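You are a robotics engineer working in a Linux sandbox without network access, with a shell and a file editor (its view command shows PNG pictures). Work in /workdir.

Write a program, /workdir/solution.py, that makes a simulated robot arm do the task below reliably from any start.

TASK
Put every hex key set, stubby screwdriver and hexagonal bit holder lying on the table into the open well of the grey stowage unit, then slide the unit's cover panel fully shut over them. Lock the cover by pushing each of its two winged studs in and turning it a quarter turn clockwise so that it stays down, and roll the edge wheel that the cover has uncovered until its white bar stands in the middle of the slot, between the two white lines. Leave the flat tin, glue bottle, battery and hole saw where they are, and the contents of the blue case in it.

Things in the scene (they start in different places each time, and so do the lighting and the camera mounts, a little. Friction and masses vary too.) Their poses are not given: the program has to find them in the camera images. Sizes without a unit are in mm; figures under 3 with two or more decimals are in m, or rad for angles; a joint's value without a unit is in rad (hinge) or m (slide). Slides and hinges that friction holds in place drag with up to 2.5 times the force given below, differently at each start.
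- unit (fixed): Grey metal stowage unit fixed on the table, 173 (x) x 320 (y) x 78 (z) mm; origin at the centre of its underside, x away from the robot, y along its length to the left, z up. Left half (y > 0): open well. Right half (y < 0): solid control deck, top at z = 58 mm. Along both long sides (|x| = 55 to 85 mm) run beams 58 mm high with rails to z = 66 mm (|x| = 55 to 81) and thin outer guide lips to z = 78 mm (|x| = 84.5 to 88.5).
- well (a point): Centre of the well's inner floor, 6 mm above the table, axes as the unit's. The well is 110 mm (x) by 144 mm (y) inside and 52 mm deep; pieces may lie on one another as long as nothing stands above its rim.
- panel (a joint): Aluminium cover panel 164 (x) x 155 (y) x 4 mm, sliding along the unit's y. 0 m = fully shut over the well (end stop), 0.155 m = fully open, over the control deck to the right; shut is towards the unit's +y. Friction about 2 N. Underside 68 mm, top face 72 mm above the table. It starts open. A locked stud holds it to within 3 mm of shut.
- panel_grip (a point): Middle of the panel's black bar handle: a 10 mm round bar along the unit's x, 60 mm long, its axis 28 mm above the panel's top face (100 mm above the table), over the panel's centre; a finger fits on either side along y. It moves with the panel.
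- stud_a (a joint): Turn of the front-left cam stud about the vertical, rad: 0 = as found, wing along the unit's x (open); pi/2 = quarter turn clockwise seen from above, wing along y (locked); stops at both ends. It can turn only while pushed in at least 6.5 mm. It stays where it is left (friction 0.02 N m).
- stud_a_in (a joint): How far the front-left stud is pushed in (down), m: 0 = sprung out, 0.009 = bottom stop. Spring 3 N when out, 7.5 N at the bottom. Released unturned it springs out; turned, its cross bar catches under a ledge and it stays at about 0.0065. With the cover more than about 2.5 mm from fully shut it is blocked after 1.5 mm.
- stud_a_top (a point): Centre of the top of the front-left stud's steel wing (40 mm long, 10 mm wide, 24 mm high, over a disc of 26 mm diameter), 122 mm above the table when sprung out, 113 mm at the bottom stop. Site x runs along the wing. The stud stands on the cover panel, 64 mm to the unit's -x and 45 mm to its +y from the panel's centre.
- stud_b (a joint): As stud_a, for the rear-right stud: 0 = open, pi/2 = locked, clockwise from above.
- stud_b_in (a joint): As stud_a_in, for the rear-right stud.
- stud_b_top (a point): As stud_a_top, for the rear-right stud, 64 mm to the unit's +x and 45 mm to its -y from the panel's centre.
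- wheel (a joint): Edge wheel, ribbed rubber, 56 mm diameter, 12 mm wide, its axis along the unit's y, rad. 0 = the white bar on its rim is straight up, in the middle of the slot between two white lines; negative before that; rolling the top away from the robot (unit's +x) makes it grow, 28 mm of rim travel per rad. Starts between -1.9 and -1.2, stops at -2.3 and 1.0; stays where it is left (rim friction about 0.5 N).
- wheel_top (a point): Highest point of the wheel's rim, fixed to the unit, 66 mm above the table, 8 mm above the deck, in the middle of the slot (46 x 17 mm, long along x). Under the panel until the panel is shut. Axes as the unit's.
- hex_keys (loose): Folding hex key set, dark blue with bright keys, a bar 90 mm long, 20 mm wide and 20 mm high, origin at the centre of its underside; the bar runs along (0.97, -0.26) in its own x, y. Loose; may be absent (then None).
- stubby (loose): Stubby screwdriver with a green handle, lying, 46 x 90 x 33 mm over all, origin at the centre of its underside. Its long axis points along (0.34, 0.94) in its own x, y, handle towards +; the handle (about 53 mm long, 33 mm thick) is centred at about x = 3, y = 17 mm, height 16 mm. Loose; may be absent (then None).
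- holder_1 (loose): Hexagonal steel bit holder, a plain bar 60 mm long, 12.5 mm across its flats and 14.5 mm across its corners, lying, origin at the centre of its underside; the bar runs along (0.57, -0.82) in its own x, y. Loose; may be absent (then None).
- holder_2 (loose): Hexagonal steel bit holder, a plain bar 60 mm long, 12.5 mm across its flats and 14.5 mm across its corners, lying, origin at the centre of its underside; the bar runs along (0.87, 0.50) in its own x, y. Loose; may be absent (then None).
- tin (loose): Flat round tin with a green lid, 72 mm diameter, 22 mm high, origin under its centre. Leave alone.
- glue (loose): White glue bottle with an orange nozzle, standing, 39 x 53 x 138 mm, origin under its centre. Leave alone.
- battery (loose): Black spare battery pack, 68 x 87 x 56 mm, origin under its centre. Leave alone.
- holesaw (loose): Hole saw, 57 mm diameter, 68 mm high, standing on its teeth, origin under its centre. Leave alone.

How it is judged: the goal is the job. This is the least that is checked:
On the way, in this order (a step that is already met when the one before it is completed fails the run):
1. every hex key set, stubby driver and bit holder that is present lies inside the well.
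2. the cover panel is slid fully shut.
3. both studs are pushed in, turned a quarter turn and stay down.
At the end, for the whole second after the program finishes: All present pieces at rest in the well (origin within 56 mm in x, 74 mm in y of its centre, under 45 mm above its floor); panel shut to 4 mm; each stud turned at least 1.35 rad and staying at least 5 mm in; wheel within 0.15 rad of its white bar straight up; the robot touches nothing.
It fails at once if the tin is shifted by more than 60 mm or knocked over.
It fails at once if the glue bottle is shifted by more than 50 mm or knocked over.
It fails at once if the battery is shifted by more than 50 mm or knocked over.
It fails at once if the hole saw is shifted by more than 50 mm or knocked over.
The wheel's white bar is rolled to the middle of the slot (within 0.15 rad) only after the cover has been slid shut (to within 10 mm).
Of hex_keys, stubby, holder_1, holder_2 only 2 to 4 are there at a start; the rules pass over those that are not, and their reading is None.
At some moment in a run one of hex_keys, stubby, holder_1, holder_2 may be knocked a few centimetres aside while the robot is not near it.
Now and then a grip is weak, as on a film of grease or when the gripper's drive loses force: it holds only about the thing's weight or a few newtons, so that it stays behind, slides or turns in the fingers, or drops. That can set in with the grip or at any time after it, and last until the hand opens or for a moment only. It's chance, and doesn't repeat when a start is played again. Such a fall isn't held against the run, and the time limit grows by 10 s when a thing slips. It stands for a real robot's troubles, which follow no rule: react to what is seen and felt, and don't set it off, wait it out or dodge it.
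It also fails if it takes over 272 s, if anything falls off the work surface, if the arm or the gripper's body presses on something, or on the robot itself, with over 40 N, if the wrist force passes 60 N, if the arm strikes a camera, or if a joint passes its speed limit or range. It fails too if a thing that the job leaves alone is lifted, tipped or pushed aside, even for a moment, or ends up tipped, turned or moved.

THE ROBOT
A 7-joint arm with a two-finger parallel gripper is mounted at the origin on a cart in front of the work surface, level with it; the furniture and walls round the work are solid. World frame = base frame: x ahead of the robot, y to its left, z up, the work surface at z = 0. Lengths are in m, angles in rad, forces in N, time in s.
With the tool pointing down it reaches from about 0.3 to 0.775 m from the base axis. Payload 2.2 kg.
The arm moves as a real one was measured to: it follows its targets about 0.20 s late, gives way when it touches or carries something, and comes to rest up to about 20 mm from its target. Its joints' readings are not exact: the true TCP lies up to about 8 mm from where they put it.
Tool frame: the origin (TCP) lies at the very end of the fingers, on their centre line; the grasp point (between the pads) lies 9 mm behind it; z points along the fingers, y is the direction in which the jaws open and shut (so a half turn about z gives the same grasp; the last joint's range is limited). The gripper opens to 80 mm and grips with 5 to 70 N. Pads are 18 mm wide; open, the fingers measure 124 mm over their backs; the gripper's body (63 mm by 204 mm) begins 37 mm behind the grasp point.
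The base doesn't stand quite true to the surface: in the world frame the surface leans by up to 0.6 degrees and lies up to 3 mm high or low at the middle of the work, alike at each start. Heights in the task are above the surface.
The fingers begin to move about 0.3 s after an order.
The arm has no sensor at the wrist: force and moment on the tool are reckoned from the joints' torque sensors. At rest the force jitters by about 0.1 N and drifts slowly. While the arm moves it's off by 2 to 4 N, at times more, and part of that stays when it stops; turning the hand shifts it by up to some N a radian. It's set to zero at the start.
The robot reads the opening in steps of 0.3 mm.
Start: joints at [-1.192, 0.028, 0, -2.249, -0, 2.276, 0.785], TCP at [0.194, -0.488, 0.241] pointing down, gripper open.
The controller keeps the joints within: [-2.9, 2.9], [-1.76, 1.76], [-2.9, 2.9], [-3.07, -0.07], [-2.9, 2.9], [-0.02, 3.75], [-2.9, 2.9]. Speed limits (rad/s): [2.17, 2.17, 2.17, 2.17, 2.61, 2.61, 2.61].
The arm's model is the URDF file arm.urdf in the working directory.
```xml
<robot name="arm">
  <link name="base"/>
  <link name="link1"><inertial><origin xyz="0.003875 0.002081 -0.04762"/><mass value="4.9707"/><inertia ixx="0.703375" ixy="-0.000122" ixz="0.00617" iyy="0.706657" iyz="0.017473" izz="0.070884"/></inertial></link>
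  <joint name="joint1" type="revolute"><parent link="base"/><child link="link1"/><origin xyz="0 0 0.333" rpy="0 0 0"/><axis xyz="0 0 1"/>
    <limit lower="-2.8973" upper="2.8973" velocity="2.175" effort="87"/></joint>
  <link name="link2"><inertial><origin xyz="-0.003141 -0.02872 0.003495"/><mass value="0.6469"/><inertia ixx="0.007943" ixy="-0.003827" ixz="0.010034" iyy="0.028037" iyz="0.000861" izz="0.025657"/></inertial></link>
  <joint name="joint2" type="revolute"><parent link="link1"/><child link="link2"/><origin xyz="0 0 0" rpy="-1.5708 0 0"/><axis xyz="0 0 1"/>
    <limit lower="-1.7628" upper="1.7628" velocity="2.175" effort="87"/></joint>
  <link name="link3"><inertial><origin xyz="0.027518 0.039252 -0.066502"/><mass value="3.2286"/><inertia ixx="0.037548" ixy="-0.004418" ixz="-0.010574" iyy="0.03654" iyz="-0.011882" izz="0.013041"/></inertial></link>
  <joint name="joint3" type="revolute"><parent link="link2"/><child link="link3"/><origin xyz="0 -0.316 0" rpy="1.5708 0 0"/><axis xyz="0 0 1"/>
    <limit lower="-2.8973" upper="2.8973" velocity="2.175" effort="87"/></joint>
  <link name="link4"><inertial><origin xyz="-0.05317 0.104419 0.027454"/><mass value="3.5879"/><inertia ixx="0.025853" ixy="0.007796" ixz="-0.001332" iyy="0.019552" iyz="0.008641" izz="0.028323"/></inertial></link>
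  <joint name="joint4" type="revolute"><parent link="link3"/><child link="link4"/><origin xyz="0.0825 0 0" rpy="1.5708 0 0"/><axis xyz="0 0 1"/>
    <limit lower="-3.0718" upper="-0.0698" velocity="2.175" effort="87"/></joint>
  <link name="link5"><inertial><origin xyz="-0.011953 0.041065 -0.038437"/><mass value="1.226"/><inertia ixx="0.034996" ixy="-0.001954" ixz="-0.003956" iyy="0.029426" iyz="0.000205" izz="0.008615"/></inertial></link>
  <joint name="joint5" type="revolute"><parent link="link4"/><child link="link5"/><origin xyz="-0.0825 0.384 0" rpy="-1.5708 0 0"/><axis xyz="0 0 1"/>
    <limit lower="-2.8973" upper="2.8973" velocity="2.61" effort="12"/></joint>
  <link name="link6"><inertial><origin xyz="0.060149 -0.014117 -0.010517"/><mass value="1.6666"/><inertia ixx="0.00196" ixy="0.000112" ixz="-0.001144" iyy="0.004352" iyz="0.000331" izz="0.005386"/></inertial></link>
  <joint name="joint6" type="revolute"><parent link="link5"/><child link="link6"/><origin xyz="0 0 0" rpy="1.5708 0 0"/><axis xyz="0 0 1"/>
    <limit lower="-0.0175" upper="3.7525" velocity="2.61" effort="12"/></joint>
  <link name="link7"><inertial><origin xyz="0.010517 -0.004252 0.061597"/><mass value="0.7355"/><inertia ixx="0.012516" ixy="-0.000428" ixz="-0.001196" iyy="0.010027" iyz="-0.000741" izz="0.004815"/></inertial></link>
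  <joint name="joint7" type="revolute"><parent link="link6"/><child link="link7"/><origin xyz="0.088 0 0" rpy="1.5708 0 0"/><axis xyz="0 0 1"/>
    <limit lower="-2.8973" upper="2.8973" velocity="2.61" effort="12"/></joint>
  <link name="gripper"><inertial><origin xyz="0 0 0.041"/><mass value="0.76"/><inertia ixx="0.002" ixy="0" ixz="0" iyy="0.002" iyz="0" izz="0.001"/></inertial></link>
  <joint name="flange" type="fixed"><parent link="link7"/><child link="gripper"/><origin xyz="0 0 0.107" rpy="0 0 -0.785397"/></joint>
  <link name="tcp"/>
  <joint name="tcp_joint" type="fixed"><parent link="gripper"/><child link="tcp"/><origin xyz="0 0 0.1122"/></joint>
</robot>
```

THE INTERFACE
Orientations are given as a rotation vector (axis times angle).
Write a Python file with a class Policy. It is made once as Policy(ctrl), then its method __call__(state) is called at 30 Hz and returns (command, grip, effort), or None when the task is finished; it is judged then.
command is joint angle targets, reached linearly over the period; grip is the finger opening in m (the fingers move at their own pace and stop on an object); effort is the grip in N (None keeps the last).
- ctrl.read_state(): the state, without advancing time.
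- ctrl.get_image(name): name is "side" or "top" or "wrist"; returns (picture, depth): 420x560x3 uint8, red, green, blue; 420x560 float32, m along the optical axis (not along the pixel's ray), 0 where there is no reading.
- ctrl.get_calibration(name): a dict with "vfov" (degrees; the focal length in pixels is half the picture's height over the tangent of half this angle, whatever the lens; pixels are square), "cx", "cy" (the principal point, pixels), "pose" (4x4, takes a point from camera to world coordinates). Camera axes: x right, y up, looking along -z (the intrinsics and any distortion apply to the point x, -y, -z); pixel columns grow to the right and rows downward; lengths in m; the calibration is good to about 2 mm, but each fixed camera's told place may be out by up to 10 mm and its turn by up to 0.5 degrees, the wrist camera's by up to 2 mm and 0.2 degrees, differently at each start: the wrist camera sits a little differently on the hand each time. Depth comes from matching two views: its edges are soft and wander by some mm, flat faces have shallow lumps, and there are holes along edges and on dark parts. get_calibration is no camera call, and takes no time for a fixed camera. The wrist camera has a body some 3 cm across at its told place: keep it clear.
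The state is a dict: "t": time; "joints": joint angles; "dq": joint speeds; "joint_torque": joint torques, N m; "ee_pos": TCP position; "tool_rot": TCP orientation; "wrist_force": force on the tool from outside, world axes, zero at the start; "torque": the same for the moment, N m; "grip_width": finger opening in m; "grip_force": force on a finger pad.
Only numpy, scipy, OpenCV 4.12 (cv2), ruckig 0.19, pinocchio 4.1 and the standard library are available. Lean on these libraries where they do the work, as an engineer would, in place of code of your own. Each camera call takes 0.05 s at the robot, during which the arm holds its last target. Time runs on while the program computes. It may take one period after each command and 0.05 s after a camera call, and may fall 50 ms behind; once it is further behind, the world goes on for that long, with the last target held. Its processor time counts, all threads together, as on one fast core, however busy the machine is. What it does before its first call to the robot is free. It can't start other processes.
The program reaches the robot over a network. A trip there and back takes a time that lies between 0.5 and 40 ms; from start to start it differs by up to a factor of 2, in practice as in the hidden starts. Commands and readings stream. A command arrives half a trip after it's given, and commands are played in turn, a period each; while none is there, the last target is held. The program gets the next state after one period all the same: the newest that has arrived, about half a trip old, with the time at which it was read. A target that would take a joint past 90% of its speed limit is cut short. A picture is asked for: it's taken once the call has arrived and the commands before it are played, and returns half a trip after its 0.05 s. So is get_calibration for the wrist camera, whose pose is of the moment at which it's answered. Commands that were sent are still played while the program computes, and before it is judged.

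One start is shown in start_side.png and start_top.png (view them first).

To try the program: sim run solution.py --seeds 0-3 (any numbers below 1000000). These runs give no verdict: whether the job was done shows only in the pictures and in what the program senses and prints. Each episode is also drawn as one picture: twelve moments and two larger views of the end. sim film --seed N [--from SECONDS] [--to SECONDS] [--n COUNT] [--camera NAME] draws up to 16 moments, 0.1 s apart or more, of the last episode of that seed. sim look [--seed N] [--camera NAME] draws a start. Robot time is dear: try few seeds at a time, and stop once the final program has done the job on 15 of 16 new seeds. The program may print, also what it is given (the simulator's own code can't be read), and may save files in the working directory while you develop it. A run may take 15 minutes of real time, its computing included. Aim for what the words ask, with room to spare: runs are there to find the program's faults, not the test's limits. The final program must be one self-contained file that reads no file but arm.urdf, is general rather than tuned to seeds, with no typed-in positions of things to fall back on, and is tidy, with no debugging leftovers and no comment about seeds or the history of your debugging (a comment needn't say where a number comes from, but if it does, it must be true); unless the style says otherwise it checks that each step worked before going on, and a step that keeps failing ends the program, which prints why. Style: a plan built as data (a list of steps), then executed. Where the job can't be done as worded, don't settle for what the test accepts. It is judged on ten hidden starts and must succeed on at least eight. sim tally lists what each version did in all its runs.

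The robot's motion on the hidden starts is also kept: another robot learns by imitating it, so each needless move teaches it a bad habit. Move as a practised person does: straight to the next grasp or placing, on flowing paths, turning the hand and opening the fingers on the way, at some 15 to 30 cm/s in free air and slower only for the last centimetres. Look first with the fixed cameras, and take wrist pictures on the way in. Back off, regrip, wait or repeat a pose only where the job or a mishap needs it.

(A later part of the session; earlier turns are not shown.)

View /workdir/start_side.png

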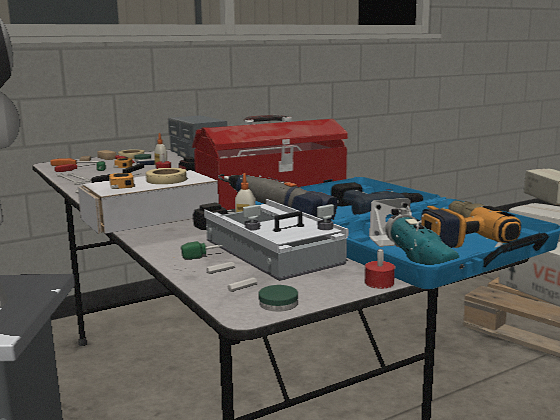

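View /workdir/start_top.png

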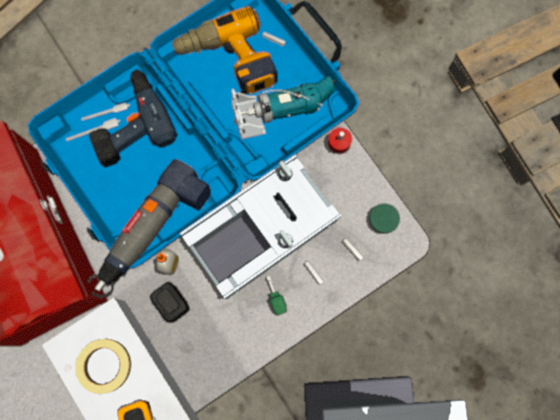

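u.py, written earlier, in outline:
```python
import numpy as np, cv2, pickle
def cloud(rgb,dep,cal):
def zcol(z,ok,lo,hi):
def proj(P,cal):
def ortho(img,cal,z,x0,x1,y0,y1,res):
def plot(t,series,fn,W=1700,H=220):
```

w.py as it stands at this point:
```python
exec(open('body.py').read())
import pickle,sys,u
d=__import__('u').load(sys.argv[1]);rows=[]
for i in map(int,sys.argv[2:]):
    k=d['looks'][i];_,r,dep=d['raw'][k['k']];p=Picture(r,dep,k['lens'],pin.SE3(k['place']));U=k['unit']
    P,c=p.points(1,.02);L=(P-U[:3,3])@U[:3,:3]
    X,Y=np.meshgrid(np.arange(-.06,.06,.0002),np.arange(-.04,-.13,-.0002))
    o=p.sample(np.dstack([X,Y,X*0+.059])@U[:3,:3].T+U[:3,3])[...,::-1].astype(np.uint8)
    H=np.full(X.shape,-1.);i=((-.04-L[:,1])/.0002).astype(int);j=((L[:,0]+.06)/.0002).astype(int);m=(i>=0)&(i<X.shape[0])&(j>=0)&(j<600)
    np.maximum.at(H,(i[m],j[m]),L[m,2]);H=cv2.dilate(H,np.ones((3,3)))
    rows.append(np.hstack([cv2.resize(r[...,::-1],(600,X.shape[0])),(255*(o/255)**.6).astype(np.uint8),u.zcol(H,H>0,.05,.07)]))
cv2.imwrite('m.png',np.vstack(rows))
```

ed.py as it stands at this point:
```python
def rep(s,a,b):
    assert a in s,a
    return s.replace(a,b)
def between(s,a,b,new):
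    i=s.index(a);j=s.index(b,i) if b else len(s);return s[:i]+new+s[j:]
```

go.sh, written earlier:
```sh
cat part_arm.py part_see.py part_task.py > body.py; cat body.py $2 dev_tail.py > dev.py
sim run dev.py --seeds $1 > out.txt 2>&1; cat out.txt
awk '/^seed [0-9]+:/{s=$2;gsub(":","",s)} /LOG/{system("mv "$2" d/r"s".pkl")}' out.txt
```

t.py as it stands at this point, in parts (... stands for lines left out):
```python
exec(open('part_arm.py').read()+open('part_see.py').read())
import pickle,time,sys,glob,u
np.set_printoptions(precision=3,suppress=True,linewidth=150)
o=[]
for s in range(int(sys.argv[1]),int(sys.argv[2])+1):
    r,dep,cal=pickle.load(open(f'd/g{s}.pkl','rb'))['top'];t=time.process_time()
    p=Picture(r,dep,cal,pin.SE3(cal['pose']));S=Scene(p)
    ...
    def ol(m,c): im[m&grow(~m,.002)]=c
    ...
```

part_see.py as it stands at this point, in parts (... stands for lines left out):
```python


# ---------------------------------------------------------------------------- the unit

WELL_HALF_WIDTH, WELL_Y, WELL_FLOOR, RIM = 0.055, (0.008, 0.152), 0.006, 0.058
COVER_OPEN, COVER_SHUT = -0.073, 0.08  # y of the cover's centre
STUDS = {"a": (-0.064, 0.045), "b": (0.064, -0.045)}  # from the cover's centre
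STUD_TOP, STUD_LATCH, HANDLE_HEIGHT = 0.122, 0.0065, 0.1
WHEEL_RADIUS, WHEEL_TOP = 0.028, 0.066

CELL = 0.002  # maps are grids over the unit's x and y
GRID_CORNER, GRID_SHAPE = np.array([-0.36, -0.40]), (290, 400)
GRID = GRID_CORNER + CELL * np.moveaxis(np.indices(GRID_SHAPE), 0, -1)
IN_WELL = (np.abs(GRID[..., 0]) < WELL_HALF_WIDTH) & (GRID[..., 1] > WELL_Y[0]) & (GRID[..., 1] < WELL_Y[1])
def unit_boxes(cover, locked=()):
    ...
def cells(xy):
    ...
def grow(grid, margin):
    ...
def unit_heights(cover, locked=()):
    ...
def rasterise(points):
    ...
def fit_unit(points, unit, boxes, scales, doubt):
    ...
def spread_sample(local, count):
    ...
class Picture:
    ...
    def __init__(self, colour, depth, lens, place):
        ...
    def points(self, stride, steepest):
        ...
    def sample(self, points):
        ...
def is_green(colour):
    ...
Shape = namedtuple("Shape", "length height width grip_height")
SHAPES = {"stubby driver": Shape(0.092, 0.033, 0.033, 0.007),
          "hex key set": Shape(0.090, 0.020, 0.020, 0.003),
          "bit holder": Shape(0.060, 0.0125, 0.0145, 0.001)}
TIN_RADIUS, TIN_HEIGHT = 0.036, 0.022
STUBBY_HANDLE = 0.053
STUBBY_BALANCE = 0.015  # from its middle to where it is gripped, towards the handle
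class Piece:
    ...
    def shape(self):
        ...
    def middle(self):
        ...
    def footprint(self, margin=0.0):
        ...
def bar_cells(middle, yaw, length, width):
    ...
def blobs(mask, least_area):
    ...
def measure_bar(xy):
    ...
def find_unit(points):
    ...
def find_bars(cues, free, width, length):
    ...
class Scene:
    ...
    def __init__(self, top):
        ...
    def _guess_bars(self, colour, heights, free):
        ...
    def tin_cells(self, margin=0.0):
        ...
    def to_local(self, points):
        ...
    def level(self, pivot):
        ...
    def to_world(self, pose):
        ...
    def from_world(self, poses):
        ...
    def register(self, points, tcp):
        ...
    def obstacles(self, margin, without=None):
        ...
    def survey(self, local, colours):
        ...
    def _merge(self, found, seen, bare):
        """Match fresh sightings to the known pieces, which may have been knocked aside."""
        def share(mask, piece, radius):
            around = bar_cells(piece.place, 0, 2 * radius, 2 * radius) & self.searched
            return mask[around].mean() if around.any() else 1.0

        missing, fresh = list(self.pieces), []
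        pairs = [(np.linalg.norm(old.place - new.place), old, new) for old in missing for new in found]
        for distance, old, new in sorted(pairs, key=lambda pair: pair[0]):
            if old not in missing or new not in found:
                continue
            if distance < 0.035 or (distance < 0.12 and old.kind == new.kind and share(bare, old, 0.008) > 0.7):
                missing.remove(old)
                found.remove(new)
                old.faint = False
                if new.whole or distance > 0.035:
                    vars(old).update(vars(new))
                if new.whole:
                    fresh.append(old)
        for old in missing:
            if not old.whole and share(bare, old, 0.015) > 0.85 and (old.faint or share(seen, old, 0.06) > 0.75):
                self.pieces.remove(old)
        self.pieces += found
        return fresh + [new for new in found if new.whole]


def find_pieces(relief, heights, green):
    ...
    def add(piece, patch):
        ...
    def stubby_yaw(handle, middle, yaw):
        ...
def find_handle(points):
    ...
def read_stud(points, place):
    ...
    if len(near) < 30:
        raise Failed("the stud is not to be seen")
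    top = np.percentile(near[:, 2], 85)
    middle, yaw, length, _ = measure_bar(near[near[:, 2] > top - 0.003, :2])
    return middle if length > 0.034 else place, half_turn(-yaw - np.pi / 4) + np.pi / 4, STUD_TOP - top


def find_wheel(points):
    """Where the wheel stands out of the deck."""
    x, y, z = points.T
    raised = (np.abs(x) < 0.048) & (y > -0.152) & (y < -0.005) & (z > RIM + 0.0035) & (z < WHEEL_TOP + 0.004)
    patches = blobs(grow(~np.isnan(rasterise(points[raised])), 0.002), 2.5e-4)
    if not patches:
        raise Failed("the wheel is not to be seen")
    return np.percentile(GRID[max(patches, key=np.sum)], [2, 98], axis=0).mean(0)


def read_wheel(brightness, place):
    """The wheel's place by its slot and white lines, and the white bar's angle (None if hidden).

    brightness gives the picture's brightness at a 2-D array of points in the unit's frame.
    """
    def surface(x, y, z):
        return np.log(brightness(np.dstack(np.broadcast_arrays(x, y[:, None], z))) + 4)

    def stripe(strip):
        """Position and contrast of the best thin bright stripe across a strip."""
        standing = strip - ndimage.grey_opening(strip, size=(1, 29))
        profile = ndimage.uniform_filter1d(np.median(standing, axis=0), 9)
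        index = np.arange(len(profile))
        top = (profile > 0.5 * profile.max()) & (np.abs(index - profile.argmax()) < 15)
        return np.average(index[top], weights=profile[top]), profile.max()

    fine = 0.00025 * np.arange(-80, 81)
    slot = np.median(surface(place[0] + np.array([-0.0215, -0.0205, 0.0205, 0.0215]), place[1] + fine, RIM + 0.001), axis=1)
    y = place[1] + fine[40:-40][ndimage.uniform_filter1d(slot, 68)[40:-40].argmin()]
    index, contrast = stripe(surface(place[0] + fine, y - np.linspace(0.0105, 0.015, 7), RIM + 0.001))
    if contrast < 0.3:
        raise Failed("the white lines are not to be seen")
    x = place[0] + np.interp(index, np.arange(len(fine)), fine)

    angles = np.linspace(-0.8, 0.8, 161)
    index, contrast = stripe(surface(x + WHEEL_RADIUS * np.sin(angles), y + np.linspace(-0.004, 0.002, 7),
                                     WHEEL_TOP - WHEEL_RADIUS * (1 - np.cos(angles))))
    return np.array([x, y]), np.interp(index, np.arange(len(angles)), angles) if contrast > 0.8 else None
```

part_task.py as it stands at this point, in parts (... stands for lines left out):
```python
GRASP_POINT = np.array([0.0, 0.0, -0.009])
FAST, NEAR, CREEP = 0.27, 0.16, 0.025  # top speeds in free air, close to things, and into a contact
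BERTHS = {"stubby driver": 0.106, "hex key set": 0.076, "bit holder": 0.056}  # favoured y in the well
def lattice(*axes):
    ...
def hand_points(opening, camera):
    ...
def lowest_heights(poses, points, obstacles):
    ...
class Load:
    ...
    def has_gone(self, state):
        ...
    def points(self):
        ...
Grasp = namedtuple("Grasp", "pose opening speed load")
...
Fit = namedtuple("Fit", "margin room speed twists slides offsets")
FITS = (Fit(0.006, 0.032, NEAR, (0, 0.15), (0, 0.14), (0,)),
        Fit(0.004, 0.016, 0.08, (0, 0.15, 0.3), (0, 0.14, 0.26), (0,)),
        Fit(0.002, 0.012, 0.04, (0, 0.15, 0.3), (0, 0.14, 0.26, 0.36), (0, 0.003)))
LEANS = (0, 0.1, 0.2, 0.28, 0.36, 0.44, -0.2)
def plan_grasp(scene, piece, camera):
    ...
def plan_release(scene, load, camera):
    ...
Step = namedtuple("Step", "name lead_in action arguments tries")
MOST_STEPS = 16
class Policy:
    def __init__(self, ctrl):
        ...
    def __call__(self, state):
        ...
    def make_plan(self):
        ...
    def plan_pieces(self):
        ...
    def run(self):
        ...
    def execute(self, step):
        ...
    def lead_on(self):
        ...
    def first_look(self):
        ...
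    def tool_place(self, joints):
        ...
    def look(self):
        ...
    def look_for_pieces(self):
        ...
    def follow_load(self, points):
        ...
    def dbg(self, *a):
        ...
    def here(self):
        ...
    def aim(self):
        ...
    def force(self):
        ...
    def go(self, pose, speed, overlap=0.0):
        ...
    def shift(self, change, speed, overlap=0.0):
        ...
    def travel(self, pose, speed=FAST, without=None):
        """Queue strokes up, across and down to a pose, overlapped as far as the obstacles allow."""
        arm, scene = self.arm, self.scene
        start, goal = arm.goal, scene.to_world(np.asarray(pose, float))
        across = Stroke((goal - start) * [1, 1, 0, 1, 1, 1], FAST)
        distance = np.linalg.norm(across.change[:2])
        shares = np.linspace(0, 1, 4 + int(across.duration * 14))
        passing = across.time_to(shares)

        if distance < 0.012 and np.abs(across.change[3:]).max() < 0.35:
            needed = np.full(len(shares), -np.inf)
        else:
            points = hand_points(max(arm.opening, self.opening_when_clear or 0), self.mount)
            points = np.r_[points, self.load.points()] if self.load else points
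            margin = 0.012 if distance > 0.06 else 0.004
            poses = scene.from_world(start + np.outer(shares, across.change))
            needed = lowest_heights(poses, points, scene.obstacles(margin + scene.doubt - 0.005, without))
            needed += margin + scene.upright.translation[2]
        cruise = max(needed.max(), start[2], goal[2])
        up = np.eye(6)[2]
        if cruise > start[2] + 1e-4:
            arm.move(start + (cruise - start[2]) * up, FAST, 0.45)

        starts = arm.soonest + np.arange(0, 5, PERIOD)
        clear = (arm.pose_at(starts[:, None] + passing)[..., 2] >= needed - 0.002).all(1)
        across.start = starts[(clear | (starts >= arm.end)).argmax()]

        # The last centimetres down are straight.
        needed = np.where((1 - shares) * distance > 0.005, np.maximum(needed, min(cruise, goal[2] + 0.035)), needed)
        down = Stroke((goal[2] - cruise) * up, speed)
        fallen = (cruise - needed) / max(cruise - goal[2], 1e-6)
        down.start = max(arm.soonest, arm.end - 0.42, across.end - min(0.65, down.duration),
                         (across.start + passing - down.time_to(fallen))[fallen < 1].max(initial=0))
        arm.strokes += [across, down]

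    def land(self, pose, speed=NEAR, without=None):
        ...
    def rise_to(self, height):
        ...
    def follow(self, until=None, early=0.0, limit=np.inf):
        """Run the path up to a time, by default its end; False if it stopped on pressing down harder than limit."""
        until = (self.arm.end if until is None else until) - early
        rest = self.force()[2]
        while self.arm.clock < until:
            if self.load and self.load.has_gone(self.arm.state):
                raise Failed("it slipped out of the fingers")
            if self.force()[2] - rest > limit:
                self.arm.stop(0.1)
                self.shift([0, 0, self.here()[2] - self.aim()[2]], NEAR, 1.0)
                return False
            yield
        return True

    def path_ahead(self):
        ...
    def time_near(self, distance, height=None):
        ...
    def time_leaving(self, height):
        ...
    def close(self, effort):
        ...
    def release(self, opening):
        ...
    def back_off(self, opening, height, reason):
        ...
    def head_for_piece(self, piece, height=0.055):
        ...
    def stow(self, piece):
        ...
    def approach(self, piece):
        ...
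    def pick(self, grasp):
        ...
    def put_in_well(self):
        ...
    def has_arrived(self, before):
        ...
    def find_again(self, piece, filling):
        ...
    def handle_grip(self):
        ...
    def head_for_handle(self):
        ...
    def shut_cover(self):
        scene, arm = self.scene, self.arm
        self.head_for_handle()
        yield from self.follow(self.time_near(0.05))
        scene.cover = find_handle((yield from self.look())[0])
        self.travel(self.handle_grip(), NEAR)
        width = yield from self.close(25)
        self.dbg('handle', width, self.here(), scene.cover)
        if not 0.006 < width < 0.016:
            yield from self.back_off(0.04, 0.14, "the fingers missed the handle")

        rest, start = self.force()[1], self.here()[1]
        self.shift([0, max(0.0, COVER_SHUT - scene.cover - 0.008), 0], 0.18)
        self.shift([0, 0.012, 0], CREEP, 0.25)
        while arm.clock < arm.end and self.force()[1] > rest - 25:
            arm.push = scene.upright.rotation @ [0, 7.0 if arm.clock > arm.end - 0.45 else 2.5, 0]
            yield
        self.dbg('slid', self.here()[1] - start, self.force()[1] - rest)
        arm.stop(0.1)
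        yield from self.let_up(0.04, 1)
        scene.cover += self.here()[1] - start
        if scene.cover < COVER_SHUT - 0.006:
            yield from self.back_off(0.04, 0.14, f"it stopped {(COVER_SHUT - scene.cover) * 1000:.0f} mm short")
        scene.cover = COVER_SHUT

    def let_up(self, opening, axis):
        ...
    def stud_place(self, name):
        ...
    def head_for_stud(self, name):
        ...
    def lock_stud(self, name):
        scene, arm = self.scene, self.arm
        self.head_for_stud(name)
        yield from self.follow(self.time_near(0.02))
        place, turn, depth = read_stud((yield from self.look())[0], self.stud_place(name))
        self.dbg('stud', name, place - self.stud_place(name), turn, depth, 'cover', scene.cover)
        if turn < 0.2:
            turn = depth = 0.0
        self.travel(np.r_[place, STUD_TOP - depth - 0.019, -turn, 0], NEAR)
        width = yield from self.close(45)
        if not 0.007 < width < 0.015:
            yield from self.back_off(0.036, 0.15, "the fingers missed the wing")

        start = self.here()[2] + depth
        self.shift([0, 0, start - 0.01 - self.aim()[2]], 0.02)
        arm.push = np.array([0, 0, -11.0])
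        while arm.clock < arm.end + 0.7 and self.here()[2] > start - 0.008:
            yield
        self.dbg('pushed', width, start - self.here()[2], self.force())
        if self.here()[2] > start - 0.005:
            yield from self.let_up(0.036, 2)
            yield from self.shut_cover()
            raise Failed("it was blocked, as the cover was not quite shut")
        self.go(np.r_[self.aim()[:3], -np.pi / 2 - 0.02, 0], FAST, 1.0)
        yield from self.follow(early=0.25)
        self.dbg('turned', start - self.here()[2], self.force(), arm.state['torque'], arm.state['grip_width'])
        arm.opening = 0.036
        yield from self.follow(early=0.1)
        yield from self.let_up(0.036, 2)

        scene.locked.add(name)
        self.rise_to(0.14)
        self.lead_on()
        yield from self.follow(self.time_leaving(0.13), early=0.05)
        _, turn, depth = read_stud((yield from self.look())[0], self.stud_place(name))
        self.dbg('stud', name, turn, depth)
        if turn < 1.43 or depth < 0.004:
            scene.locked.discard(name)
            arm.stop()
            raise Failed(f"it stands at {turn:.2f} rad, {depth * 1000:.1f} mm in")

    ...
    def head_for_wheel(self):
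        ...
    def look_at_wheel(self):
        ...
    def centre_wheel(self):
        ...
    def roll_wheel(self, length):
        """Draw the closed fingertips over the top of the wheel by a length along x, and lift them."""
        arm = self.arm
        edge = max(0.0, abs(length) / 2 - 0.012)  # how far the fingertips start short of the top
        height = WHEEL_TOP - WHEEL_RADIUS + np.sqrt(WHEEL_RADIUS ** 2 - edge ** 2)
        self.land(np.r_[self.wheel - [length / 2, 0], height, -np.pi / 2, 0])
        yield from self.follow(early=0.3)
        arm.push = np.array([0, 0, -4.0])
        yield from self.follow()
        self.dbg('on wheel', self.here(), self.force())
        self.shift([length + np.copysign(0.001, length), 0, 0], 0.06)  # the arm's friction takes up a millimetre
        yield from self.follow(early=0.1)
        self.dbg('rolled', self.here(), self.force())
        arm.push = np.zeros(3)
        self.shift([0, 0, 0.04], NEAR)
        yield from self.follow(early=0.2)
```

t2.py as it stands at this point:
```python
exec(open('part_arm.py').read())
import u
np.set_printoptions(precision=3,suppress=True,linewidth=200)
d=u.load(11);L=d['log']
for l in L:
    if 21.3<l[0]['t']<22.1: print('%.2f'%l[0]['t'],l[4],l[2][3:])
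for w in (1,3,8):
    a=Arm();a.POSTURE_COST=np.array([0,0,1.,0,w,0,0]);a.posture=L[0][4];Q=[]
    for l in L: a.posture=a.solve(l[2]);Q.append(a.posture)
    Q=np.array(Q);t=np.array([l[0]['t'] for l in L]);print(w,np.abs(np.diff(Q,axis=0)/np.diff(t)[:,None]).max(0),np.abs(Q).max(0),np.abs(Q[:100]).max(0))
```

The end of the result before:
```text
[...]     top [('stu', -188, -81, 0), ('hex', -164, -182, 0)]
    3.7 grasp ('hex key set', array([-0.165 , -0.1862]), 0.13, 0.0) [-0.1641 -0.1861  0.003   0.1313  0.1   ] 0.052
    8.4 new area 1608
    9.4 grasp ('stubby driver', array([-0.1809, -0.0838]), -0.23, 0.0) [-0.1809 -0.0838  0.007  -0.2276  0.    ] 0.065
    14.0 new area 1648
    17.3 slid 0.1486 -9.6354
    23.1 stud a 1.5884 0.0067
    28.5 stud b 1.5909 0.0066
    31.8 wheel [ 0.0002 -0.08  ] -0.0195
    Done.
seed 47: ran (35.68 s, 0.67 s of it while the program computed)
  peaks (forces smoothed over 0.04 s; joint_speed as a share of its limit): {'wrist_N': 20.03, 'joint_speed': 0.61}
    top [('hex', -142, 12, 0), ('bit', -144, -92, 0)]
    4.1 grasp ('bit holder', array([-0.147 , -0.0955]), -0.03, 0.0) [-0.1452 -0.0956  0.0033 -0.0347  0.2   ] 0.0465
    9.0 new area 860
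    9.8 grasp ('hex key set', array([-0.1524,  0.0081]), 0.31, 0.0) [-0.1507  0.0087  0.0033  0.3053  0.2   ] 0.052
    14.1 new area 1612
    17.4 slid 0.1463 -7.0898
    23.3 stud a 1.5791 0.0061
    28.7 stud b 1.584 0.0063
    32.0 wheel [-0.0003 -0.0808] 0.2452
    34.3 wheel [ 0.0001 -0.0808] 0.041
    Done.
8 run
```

```bash
cd /workdir; grep -E "^seed.*ran|handle|slid|wheel|rolled" out.txt | cut -c1-110; python3 - <<'E'
from u import *
d=load(43);print([(i,round(k['t'],1)) for i,k in enumerate(d['looks'])][-6:])
E
python3 w.py 43 -5 -4 -3 -1
```

View /workdir/m.png

```text
seed 40: ran (48.97 s, 0.61 s of it while the program computed)
    28.9 handle 0.0095 [-0.0004 -0.0712  0.0912] -0.0689
    30.6 slid 0.1448 -12.0034
    42.5 wheel [-0.0013 -0.081 ] None
    43.5 on wheel [-0.0211 -0.0805  0.0668] [-2.2937 -0.9728  4.8641]
    44.5 rolled [ 0.0186 -0.0808  0.0675] [-0.3352  0.6693  6.7939]
    45.3 wheel [-0.0001 -0.0805] -0.1439
    46.5 on wheel [-0.0018 -0.0804  0.0676] [-1.2014 -0.8088  4.971 ]
    46.9 rolled [ 0.0003 -0.0805  0.0676] [-1.681   0.3794  5.0426]
    47.6 wheel [ 0.     -0.0813] -0.0006
seed 41: ran (35.27 s, 0.91 s of it while the program computed)
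    15.3 handle 0.0095 [-0.0004 -0.071   0.0913] -0.0702
    17.0 slid 0.152 -8.2359
    28.7 wheel [ 0.0002 -0.0788] None
    29.6 on wheel [-0.0211 -0.0779  0.0636] [-2.8311 -2.4651  4.8404]
    30.6 rolled [ 0.0197 -0.0785  0.0649] [-0.8254  0.4254  3.5927]
    31.4 wheel [ 0.0001 -0.08  ] -0.4692
    32.6 on wheel [-0.0081 -0.0801  0.0647] [-2.1006 -0.1243  4.9186]
    33.1 rolled [ 0.0041 -0.0801  0.0648] [-0.7649 -0.6817  4.0591]
    33.9 wheel [ 0.0002 -0.0805] 0.0356
seed 42: ran (38.46 s, 0.64 s of it while the program computed)
    20.8 handle 0.0095 [-0.0004 -0.0714  0.0911] -0.0703
    22.5 slid 0.1478 -9.8442
    34.4 wheel [ 0.0002 -0.0803] None
    35.4 on wheel [-0.02   -0.08    0.0654] [-0.9462 -0.9478  3.2804]
    36.3 rolled [ 0.0198 -0.0799  0.0658] [-0.0724  1.8759  5.6368]
    37.1 wheel [ 0.0001 -0.0808] -0.0194
seed 43: ran (38.38 s, 1.18 s of it while the program computed)
    16.4 handle 0.0095 [-0.0003 -0.0706  0.0917] -0.0694
    18.1 slid 0.1503 -7.432
    Try 1 to centre the wheel: the white lines are not to be seen
    30.0 wheel [ 0.     -0.0803] None
    30.9 on wheel [-0.0211 -0.0803  0.0645] [-3.0334  0.9563  3.7899]
    31.9 rolled [ 0.0192 -0.08    0.0656] [-0.651   1.4008  2.8152]
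    32.7 wheel [ 0.     -0.0798] 0.1405
    33.9 on wheel [ 0.0011 -0.0796  0.0658] [0.0112 1.0454 0.5858]
    34.2 rolled [-0.0005 -0.0795  0.0656] [0.3598 0.3772 3.3494]
    35.0 wheel [ 0.0002 -0.0805] 0.0699
    35.9 on wheel [ 0.0004 -0.0804  0.0661] [-2.4397  0.156   0.0672]
    36.2 rolled [-0.0002 -0.0803  0.0659] [-1.5582  0.4185  4.0475]
    37.0 wheel [ 0.0002 -0.0808] 0.0509
seed 44: ran (34.91 s, 0.44 s of it while the program computed)
    17.4 handle 0.0095 [-0.0002 -0.0726  0.0916] -0.0719
    19.1 slid 0.1549 -8.1428
    30.8 wheel [-0.0014 -0.0823] None
    31.8 on wheel [-0.0221 -0.0816  0.0644] [-2.4488 -0.007   4.1394]
    32.8 rolled [ 0.0181 -0.082   0.0657] [-1.2311  0.4171  3.6948]
    33.6 wheel [-0.0001 -0.0803] 0.0512
seed 45: ran (40.78 s, 0.47 s of it while the program computed)
    20.8 handle 0.0095 [-0.0004 -0.072   0.0913] -0.0707
    22.4 slid 0.1552 -6.2684
    34.4 wheel [ 0.0002 -0.0793] None
    35.3 on wheel [-0.0201 -0.079   0.0652] [-2.8128  0.8484  3.8706]
    36.3 rolled [ 0.0194 -0.0795  0.0659] [-1.5881  1.6597  6.0618]
    37.1 wheel [ 0.0001 -0.0798] -0.1294
    38.3 on wheel [-0.0021 -0.0794  0.0662] [0.6682 0.962  4.198 ]
    38.7 rolled [ 0.     -0.0795  0.0662] [-1.2248  1.8436  5.0285]
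    39.4 wheel [ 0.0002 -0.08  ] -0.0253
seed 46: ran (33.11 s, 0.5 s of it while the program computed)
    15.6 handle 0.0095 [-0.0004 -0.0705  0.0915] -0.0699
    17.3 slid 0.1486 -9.6354
    29.0 wheel [ 0.0001 -0.0798] None
    30.0 on wheel [-0.0213 -0.0787  0.0635] [-1.2022 -0.2511  5.7698]
    31.0 rolled [ 0.0186 -0.0787  0.0655] [-0.5801  1.1556  4.7023]
    31.8 wheel [ 0.0002 -0.08  ] -0.0195
seed 47: ran (35.68 s, 0.67 s of it while the program computed)
    15.8 handle 0.0095 [-0.0003 -0.0704  0.0912] -0.0693
    17.4 slid 0.1463 -7.0898
    29.3 wheel [-0.0013 -0.0808] None
    30.2 on wheel [-0.0208 -0.0802  0.0674] [0.1683 1.9857 4.3544]
    31.2 rolled [ 0.0188 -0.0802  0.0678] [3.0785 0.9627 4.4917]
    32.0 wheel [-0.0003 -0.0808] 0.2452
    33.1 on wheel [ 0.0033 -0.0811  0.0678] [1.5262 0.7064 6.3874]
    33.6 rolled [-0.0019 -0.081   0.0677] [2.5798 0.9212 4.7023]
    34.3 wheel [ 0.0001 -0.0808] 0.041
[(11, 29.2), (12, 29.9), (13, 30.0), (14, 32.7), (15, 35.0), (16, 37.0)]
```

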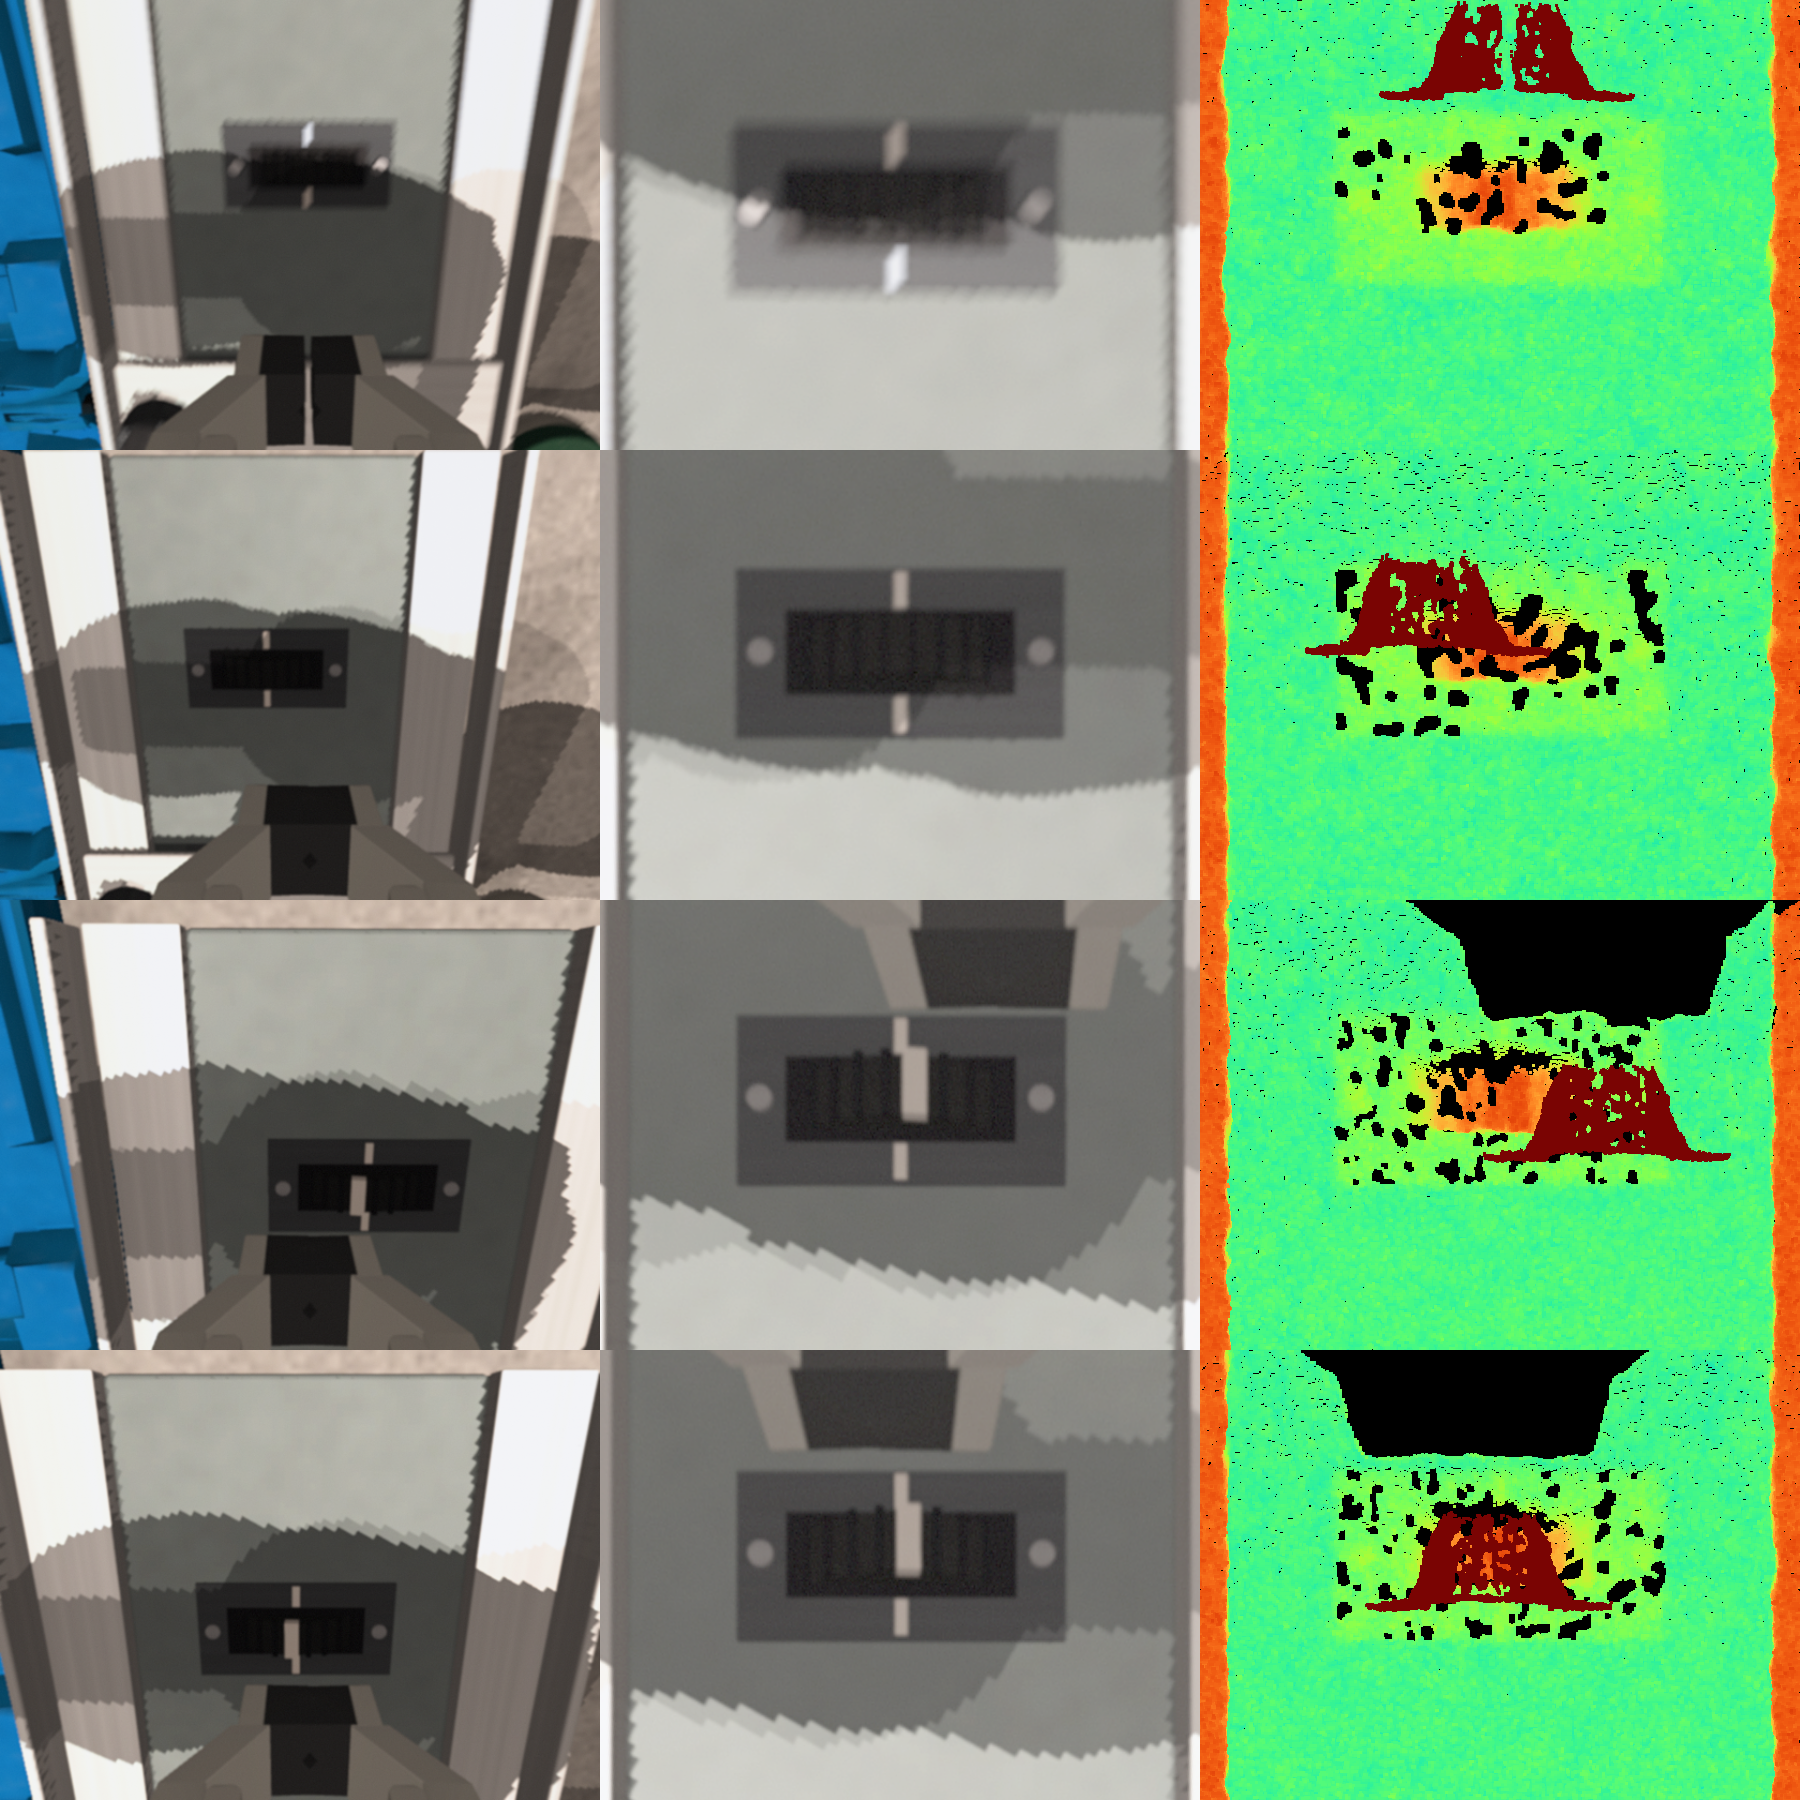

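```bash
cd /workdir; python3 - <<'E'
from ed import *
s=open('part_see.py').read()
s=rep(s,"-0.073, 0.08  # y of the cover's centre","-0.07, 0.08  # y of the cover's centre; open is good to 5 mm")
s=rep(s,"blobs(grow(~np.isnan(rasterise(points[raised])), 0.002), 2.5e-4)","blobs(grow(~np.isnan(rasterise(points[raised])), 0.004), 3e-4)")
s=between(s,"def read_wheel(","",'''def read_wheel(brightness, place):
    """The wheel's place by the two white lines, and the white bar's angle (None if out of sight).

    brightness gives the picture's brightness at a 2-D array of points in the unit's frame.
    """
    def stripes(x, y, z):
        """How far thin stripes along y stand out on a surface, in log brightness."""
        image = np.log(brightness(np.dstack(np.broadcast_arrays(x, y[:, None], z))) + 4)
        return image - ndimage.grey_opening(image, size=(1, 33))

    def middle(profile, positions):
        top = (profile > 0.5 * profile.max()) & (np.abs(np.arange(len(profile)) - profile.argmax()) < 20)
        return np.average(positions[top], weights=profile[top])

    xs, ys = place[0] + 0.00025 * np.arange(-60, 61), place[1] + 0.001 * np.arange(-25, 26)
    plate = ndimage.uniform_filter(stripes(xs, ys, RIM + 0.001), (7, 7))
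    near, far = plate[4:-29], plate[29:-4]  # the lines' middles lie 25 mm apart
    row = (near + far).max(1).argmax()
    if near[row].max() < 0.3:
        raise Failed("the white lines are not to be seen")
    x, y = middle(near[row], xs), ys[4 + row] + 0.0125

    angles = np.linspace(-0.8, 0.8, 161)
    rim = stripes(x + WHEEL_RADIUS * np.sin(angles), y + np.linspace(-0.003, 0.003, 7),
                  WHEEL_TOP - WHEEL_RADIUS * (1 - np.cos(angles)))
    profile = ndimage.uniform_filter1d(np.median(rim, axis=0), 9)
    return np.array([x, y]), middle(profile, angles) if profile.max() > 0.8 else None
''')
s=rep(s,"""        for old in missing:
            if not old.whole and share(bare, old, 0.015) > 0.85 and (old.faint or share(seen, old, 0.06) > 0.75):
                self.pieces.remove(old)
        self.pieces += found
        return fresh + [new for new in found if new.whole]
""","""        fresh += [new for new in found if new.whole]
        for old in missing:
            twice = any(piece.footprint(0.02)[cells(old.place)] for piece in fresh)
            absent = share(bare, old, 0.015) > 0.85 and (old.faint or share(seen, old, 0.06) > 0.75)
            if not old.whole and (twice or absent):
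                self.pieces.remove(old)
        self.pieces += found
        return fresh
""")
open('part_see.py','w').write(s)

s=open('part_task.py').read()
s=rep(s,"self.shift([length + np.copysign(0.001, length), 0, 0], 0.06)  # the arm's friction takes up a millimetre","self.shift([length + np.copysign(0.0018, length), 0, 0], 0.06)  # the arm's friction takes up the extra")
s=between(s,"        rest, start = self.force()[1]","        arm.stop(0.1)\n        yield from self.let_up",'''        # Slide most of the way, then creep on with a firm push until the end stop holds the hand back.
        rest, start = self.force()[1], self.here()[1]
        self.shift([0, max(0.0, COVER_SHUT - scene.cover - 0.009), 0], 0.18)
        creeping, track = arm.end - 0.2, deque([-np.inf], 5)
        self.shift([0, 0.024, 0], CREEP, 0.25)
        while arm.clock < arm.end and self.force()[1] > rest - 25:
            arm.push = scene.upright.rotation @ [0, 7.0 if arm.clock > creeping else 2.5, 0]
            track.append(self.here()[1])
            if arm.clock > creeping + 0.3 and np.ptp(track) < 0.0003:
                break
            yield
        self.dbg('slid', self.here()[1] - start, self.force()[1] - rest, arm.end - arm.clock)
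''')
s=rep(s,"COVER_SHUT - 0.006:","COVER_SHUT - 0.009:")
s=rep(s,"(1 - shares) * distance > 0.005","(1 - shares) * (distance + 0.03 * abs(across.change[3])) > 0.005")
s=rep(s,"        if turn < 0.2:\n","""        if is_locked(turn, depth):
            scene.locked.add(name)
            return
        if turn < 0.2:
""")
s=rep(s,"if turn < 1.43 or depth < 0.004:","if not is_locked(turn, depth):")
s=rep(s,"STUD_TOP - depth - 0.019","STUD_TOP - depth - 0.02")
s=rep(s,"start = self.here()[2] + depth\n","start, rest = self.here()[2] + depth, self.force()[2]\n")
s=rep(s,"and self.here()[2] > start - 0.008:","and (self.here()[2] > start - 0.008 or self.force()[2] < rest + 7):")
open('part_task.py','w').write(s)
s=open('part_see.py').read()
s=rep(s,"def find_wheel(",'''def is_locked(turn, depth):
    return turn > 1.45 and depth > 0.004


def find_wheel(''')
s=rep(s,"STUD_TOP, STUD_LATCH, HANDLE_HEIGHT = 0.122, 0.0065, 0.1","STUD_TOP, HANDLE_HEIGHT = 0.122, 0.1")
open('part_see.py','w').write(s)
E
cat > t4.py <<'E'
exec(open('part_arm.py').read()+open('part_see.py').read().replace("    return np.array([x, y]), middle(","    global CC;CC=(round(float(near[row].max()),1),round(float(profile.max()),1))\n    return np.array([x, y]), middle("))
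import u
for seed in (11,20,21,23,24,25,26,31,40,41,42,43,44,45,46,47):
    d=u.load(seed);out=[]
    for k in [k for k in d['looks'] if k['cover']>0][4:]:
        _,r,dep=d['raw'][k['k']];p=Picture(r,dep,k['lens'],pin.SE3(k['place']));U=k['unit'];P,c=p.points(2,.02);L=(P-U[:3,3])@U[:3,:3]
        try:
            w=find_wheel(L);pl,a=read_wheel(lambda l:p.sample(l@U[:3,:3].T+U[:3,3]).mean(-1),w);out.append(((w*1e3).round().tolist(),(pl*1e3).round(1).tolist(),a and round(float(a),3),CC))
        except Failed as e: out.append(str(e))
    print(seed,*out)
E
python3 t4.py
cat > knock.py <<'E'

_P0=Policy
class Policy(_P0):
    """development only: misremembers where a piece lies, as after a knock"""
    def lead_on(s):
        rng=np.random.default_rng()
        for p in s.scene.pieces:
            if not getattr(p,'k',0):
                p.k=1;p.place=p.place+rng.uniform(.03,.05)*heading(rng.uniform(0,6.3));p.yaw+=rng.normal(0,.4);print('KNOCK',p.kind,p.place,p.whole)
        super().lead_on()
E
sh go.sh 8,9,12 knock.py | grep -vE "load tip|release|turned|on wheel|rolled|LOG|printed|stud . \[|closed|drawn|None" | cut -c1-150
```

```text
11 ([1.0, -79.0], [-1.4, -81.5], None, (0.9, 0.2)) the white lines are not to be seen ([0.0, -79.0], [0.1, -79.5], -0.05, (1.2, 2.2))
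20 ([0.0, -82.0], [0.2, -82.5], None, (1.0, 0.3)) ([0.0, -81.0], [0.1, -81.5], -0.075, (1.0, 2.0)) ([0.0, -81.0], [0.1, -81.5], -0.005, (1.0, 1.9))
21 ([-2.0, -81.0], [0.1, -80.5], None, (1.0, 0.6)) ([-1.0, -81.0], [-0.1, -80.5], -0.17, (1.1, 2.1)) ([0.0, -81.0], [0.1, -81.5], 0.005, (1.0, 2.1))
23 ([0.0, -80.0], [0.3, -80.5], None, (1.0, 0.6)) ([1.0, -81.0], [0.1, -81.5], -0.019, (1.1, 2.0))
24 ([0.0, -80.0], [0.1, -80.5], None, (1.1, 0.6)) ([0.0, -81.0], [0.2, -81.5], -0.216, (1.2, 2.2)) the white lines are not to be seen
25 ([0.0, -80.0], [0.3, -80.5], None, (1.1, 0.3)) ([1.0, -82.0], [0.1, -81.5], -0.021, (1.1, 2.1))
26 ([1.0, -80.0], [-1.8, -83.5], None, (0.7, 0.2)) ([1.0, -80.0], [-0.1, -80.5], 0.021, (1.0, 2.0))
31 ([0.0, -78.0], [0.1, -78.5], None, (1.2, 0.5)) ([0.0, -77.0], [0.1, -78.5], 0.071, (1.2, 2.4)) the white lines are not to be seen the white lines are not to be seen ([0.0, -78.0], [0.1, -81.5], 0.06, (0.8, 2.3))
40 ([0.0, -80.0], [-1.4, -82.5], None, (1.1, 0.3)) ([0.0, -81.0], [-0.1, -80.5], -0.144, (1.3, 2.2)) ([0.0, -81.0], [0.1, -81.5], -0.005, (1.2, 2.3))
41 ([-1.0, -80.0], [0.2, -80.5], None, (1.2, 0.2)) ([0.0, -80.0], [0.1, -80.5], -0.47, (1.2, 2.0)) ([0.0, -80.0], [0.1, -80.5], 0.039, (1.2, 2.1))
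42 ([0.0, -80.0], [0.2, -80.5], None, (0.9, 0.3)) ([1.0, -81.0], [0.0, -81.5], -0.016, (0.9, 1.6))
43 ([1.0, -80.0], [-1.0, -81.5], None, (0.8, 0.7)) ([-1.0, -80.0], [0.1, -80.5], None, (1.1, 0.3)) ([1.0, -80.0], [0.0, -79.5], 0.141, (1.2, 2.2)) ([0.0, -80.0], [0.2, -80.5], 0.07, (1.2, 2.1)) ([-1.0, -81.0], [0.2, -81.5], 0.051, (1.2, 2.2))
44 ([0.0, -80.0], [-1.5, -83.5], None, (0.9, 0.2)) ([-1.0, -80.0], [-0.1, -80.5], 0.054, (1.2, 2.3))
45 ([0.0, -79.0], [0.2, -79.5], None, (1.1, 0.3)) ([0.0, -79.0], [0.2, -79.5], -0.127, (1.2, 2.1)) ([1.0, -79.0], [0.2, -80.5], -0.025, (1.1, 2.2))
46 ([0.0, -80.0], [0.1, -80.5], None, (0.7, 0.3)) ([1.0, -80.0], [0.3, -80.5], -0.021, (1.0, 2.0))
47 ([1.0, -80.0], [-1.3, -81.5], None, (0.9, 0.2)) ([-1.0, -81.0], [-0.3, -80.5], 0.249, (1.2, 2.0)) ([0.0, -81.0], [0.2, -81.5], 0.041, (1.1, 2.1))
seed 8: ran (47.43 s, 1.67 s of it while the program computed)
  peaks (forces smoothed over 0.04 s; joint_speed as a share of its limit): {'wrist_N': 18.96, 'joint_speed': 0.62}
    top [('stu', -171, -79, 0), ('bit', -154, 138, 0), ('bit', -168, 240, 0), ('hex', -150, 32, 0)]
    4.9 grasp ('stubby driver', array([-0.1684, -0.0781]), 0.13, 0.0) [-0.1675 -0.078   0.007   0.1345  0.1   ] 0.065
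    KNOCK bit holder [-0.1358  0.1621] False
    KNOCK bit holder [-0.1784  0.2651] True
    KNOCK hex key set [-0.14   -0.0111] True
    9.7 new area 1560
    10.3 grasp ('hex key set', array([-0.1569,  0.0304]), -0.07, 0.0) [-0.156   0.0303  0.0032 -0.0676  0.1   ] 0.052
    15.2 new area 1656
    15.9 grasp ('bit holder', array([-0.1492,  0.137 ]), 0.01, 0.0) [-0.1474  0.137   0.0033  0.0136  0.2   ] 0.0465
    20.5 new area 772
    21.4 grasp ('bit holder', array([-0.162 ,  0.2378]), 0.06, 0.0) [-0.162   0.2378  0.0015  0.0633  0.    ] 0.0465
    26.0 new area 900
    27.4 handle 0.0095 [-0.0005 -0.0692  0.0914] -0.0674
    29.0 slid 0.1509 -6.5858 0.5434
    32.0 pushed 0.0098 0.0095 [10.7968 -2.6733 11.9346]
    34.7 stud a 1.5754 0.0067
    37.5 pushed 0.0098 0.0097 [ 4.639  -2.6132 15.8969]
    40.2 stud b 1.5685 0.0066
    43.6 wheel [ 0.0002 -0.081 ] -0.315
    46.1 wheel [ 0.0001 -0.0815] 0.05
    Done.
seed 9: ran (48.01 s, 1.53 s of it while the program computed)
  peaks (forces smoothed over 0.04 s; joint_speed as a share of its limit): {'wrist_N': 14.99, 'joint_speed': 0.76}
    top [('stu', -189, 116, 0), ('bit', -142, -94, 0), ('bit', -146, 2, 0), ('hex', -112, -204, 0)]
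    5.3 grasp ('hex key set', array([-0.1578, -0.2044]), 0.09, 0.0) [-0.1578 -0.2044  0.003   0.0871  0.    ] 0.052
    KNOCK stubby driver [-0.1963  0.1538] False
    KNOCK bit holder [-0.1941 -0.1022] True
    KNOCK bit holder [-0.1773 -0.0011] False
    10.1 new area 1660
    11.2 grasp ('bit holder', array([-0.1484, -0.0946]), 0.11, 0.0) [-0.1467 -0.0944  0.0033  0.1065  0.2   ] 0.0465
    15.7 new area 860
    16.4 grasp ('bit holder', array([-0.1518,  0.0045]), -0.2, 0.0) [-0.15    0.0041  0.0033 -0.2037  0.2   ] 0.0465
    20.8 new area 1112
    21.6 grasp ('stubby driver', array([-0.1871,  0.1175]), -0.03, 0.0) [-0.1871  0.1175  0.007  -0.0321  0.    ] 0.065
    26.4 new area 1608
    27.9 handle 0.0095 [-0.0005 -0.068   0.0914] -0.068
    29.5 slid 0.1513 -7.676 0.5462
    32.6 pushed 0.0098 0.0086 [-0.0378  7.0761  6.0263]
    35.3 stud a 1.5603 0.0057
    38.1 pushed 0.0098 0.0097 [-5.2147  5.0674 15.7825]
    40.8 stud b 1.5711 0.0058
    44.2 wheel [-0.0005 -0.081 ] -0.2937
    46.7 wheel [-0.0002 -0.0805] 0.0505
    Done.
seed 12: ran (30.17 s, 1.19 s of it while the program computed)
  peaks (forces smoothed over 0.04 s; joint_speed as a share of its limit): {'wrist_N': 2.26, 'joint_speed': 0.53}
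    top [('stu', -164, -3, 0), ('bit', -164, -98, 0), ('bit', -170, 106, 0), ('hex', -134, 218, 0)]
    4.5 grasp ('bit holder', array([-0.159 , -0.1014]), 0.06, 0.0) [-0.1572 -0.1013  0.0033  0.0561  0.2   ] 0.0465
    KNOCK stubby driver [-0.1978 -0.0157] True
    KNOCK bit holder [-0.1546  0.1348] True
    KNOCK hex key set [-0.102   0.2529] False
    8.9 new area 784
    9.7 look again ('stubby driver', array([-0.1978, -0.0157]), 0.49, 0.0)
    10.7 look again ('stubby driver', array([-0.1978, -0.0157]), 0.49, 0.0)
    11.6 look again ('stubby driver', array([-0.1978, -0.0157]), 0.49, 0.0)
    Try 1 to stow the stubby driver: it is no longer to be seen
    13.1 look again ('stubby driver', array([-0.1978, -0.0157]), 0.49, 0.0)
    14.0 look again ('stubby driver', array([-0.1978, -0.0157]), 0.49, 0.0)
    14.9 look again ('stubby driver', array([-0.1978, -0.0157]), 0.49, 0.0)
    Try 2 to stow the stubby driver: it is no longer to be seen
    16.4 look again ('stubby driver', array([-0.1978, -0.0157]), 0.49, 0.0)
    17.2 look again ('stubby driver', array([-0.1978, -0.0157]), 0.49, 0.0)
    18.1 look again ('stubby driver', array([-0.1978, -0.0157]), 0.49, 0.0)
    Try 3 to stow the stubby driver: it is no longer to be seen
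    19.6 look again ('stubby driver', array([-0.1978, -0.0157]), 0.49, 0.0)
    20.4 look again ('stubby driver', array([-0.1978, -0.0157]), 0.49, 0.0)
    21.3 look again ('stubby driver', array([-0.1978, -0.0157]), 0.49, 0.0)
    Try 4 to stow the stubby driver: it is no longer to be seen
    22.8 look again ('stubby driver', array([-0.1978, -0.0157]), 0.49, 0.0)
    23.6 look again ('stubby driver', array([-0.1978, -0.0157]), 0.49, 0.0)
    24.5 look again ('stubby driver', array([-0.1978, -0.0157]), 0.49, 0.0)
    Try 5 to stow the stubby driver: it is no longer to be seen
    26.1 look again ('stubby driver', array([-0.1978, -0.0157]), 0.49, 0.0)
    26.9 look again ('stubby driver', array([-0.1978, -0.0157]), 0.49, 0.0)
    27.9 look again ('stubby driver', array([-0.1978, -0.0157]), 0.49, 0.0)
    Try 6 to stow the stubby driver: it is no longer to be seen
    Stopped: could not stow the stubby driver in 6 tries
3 run
```

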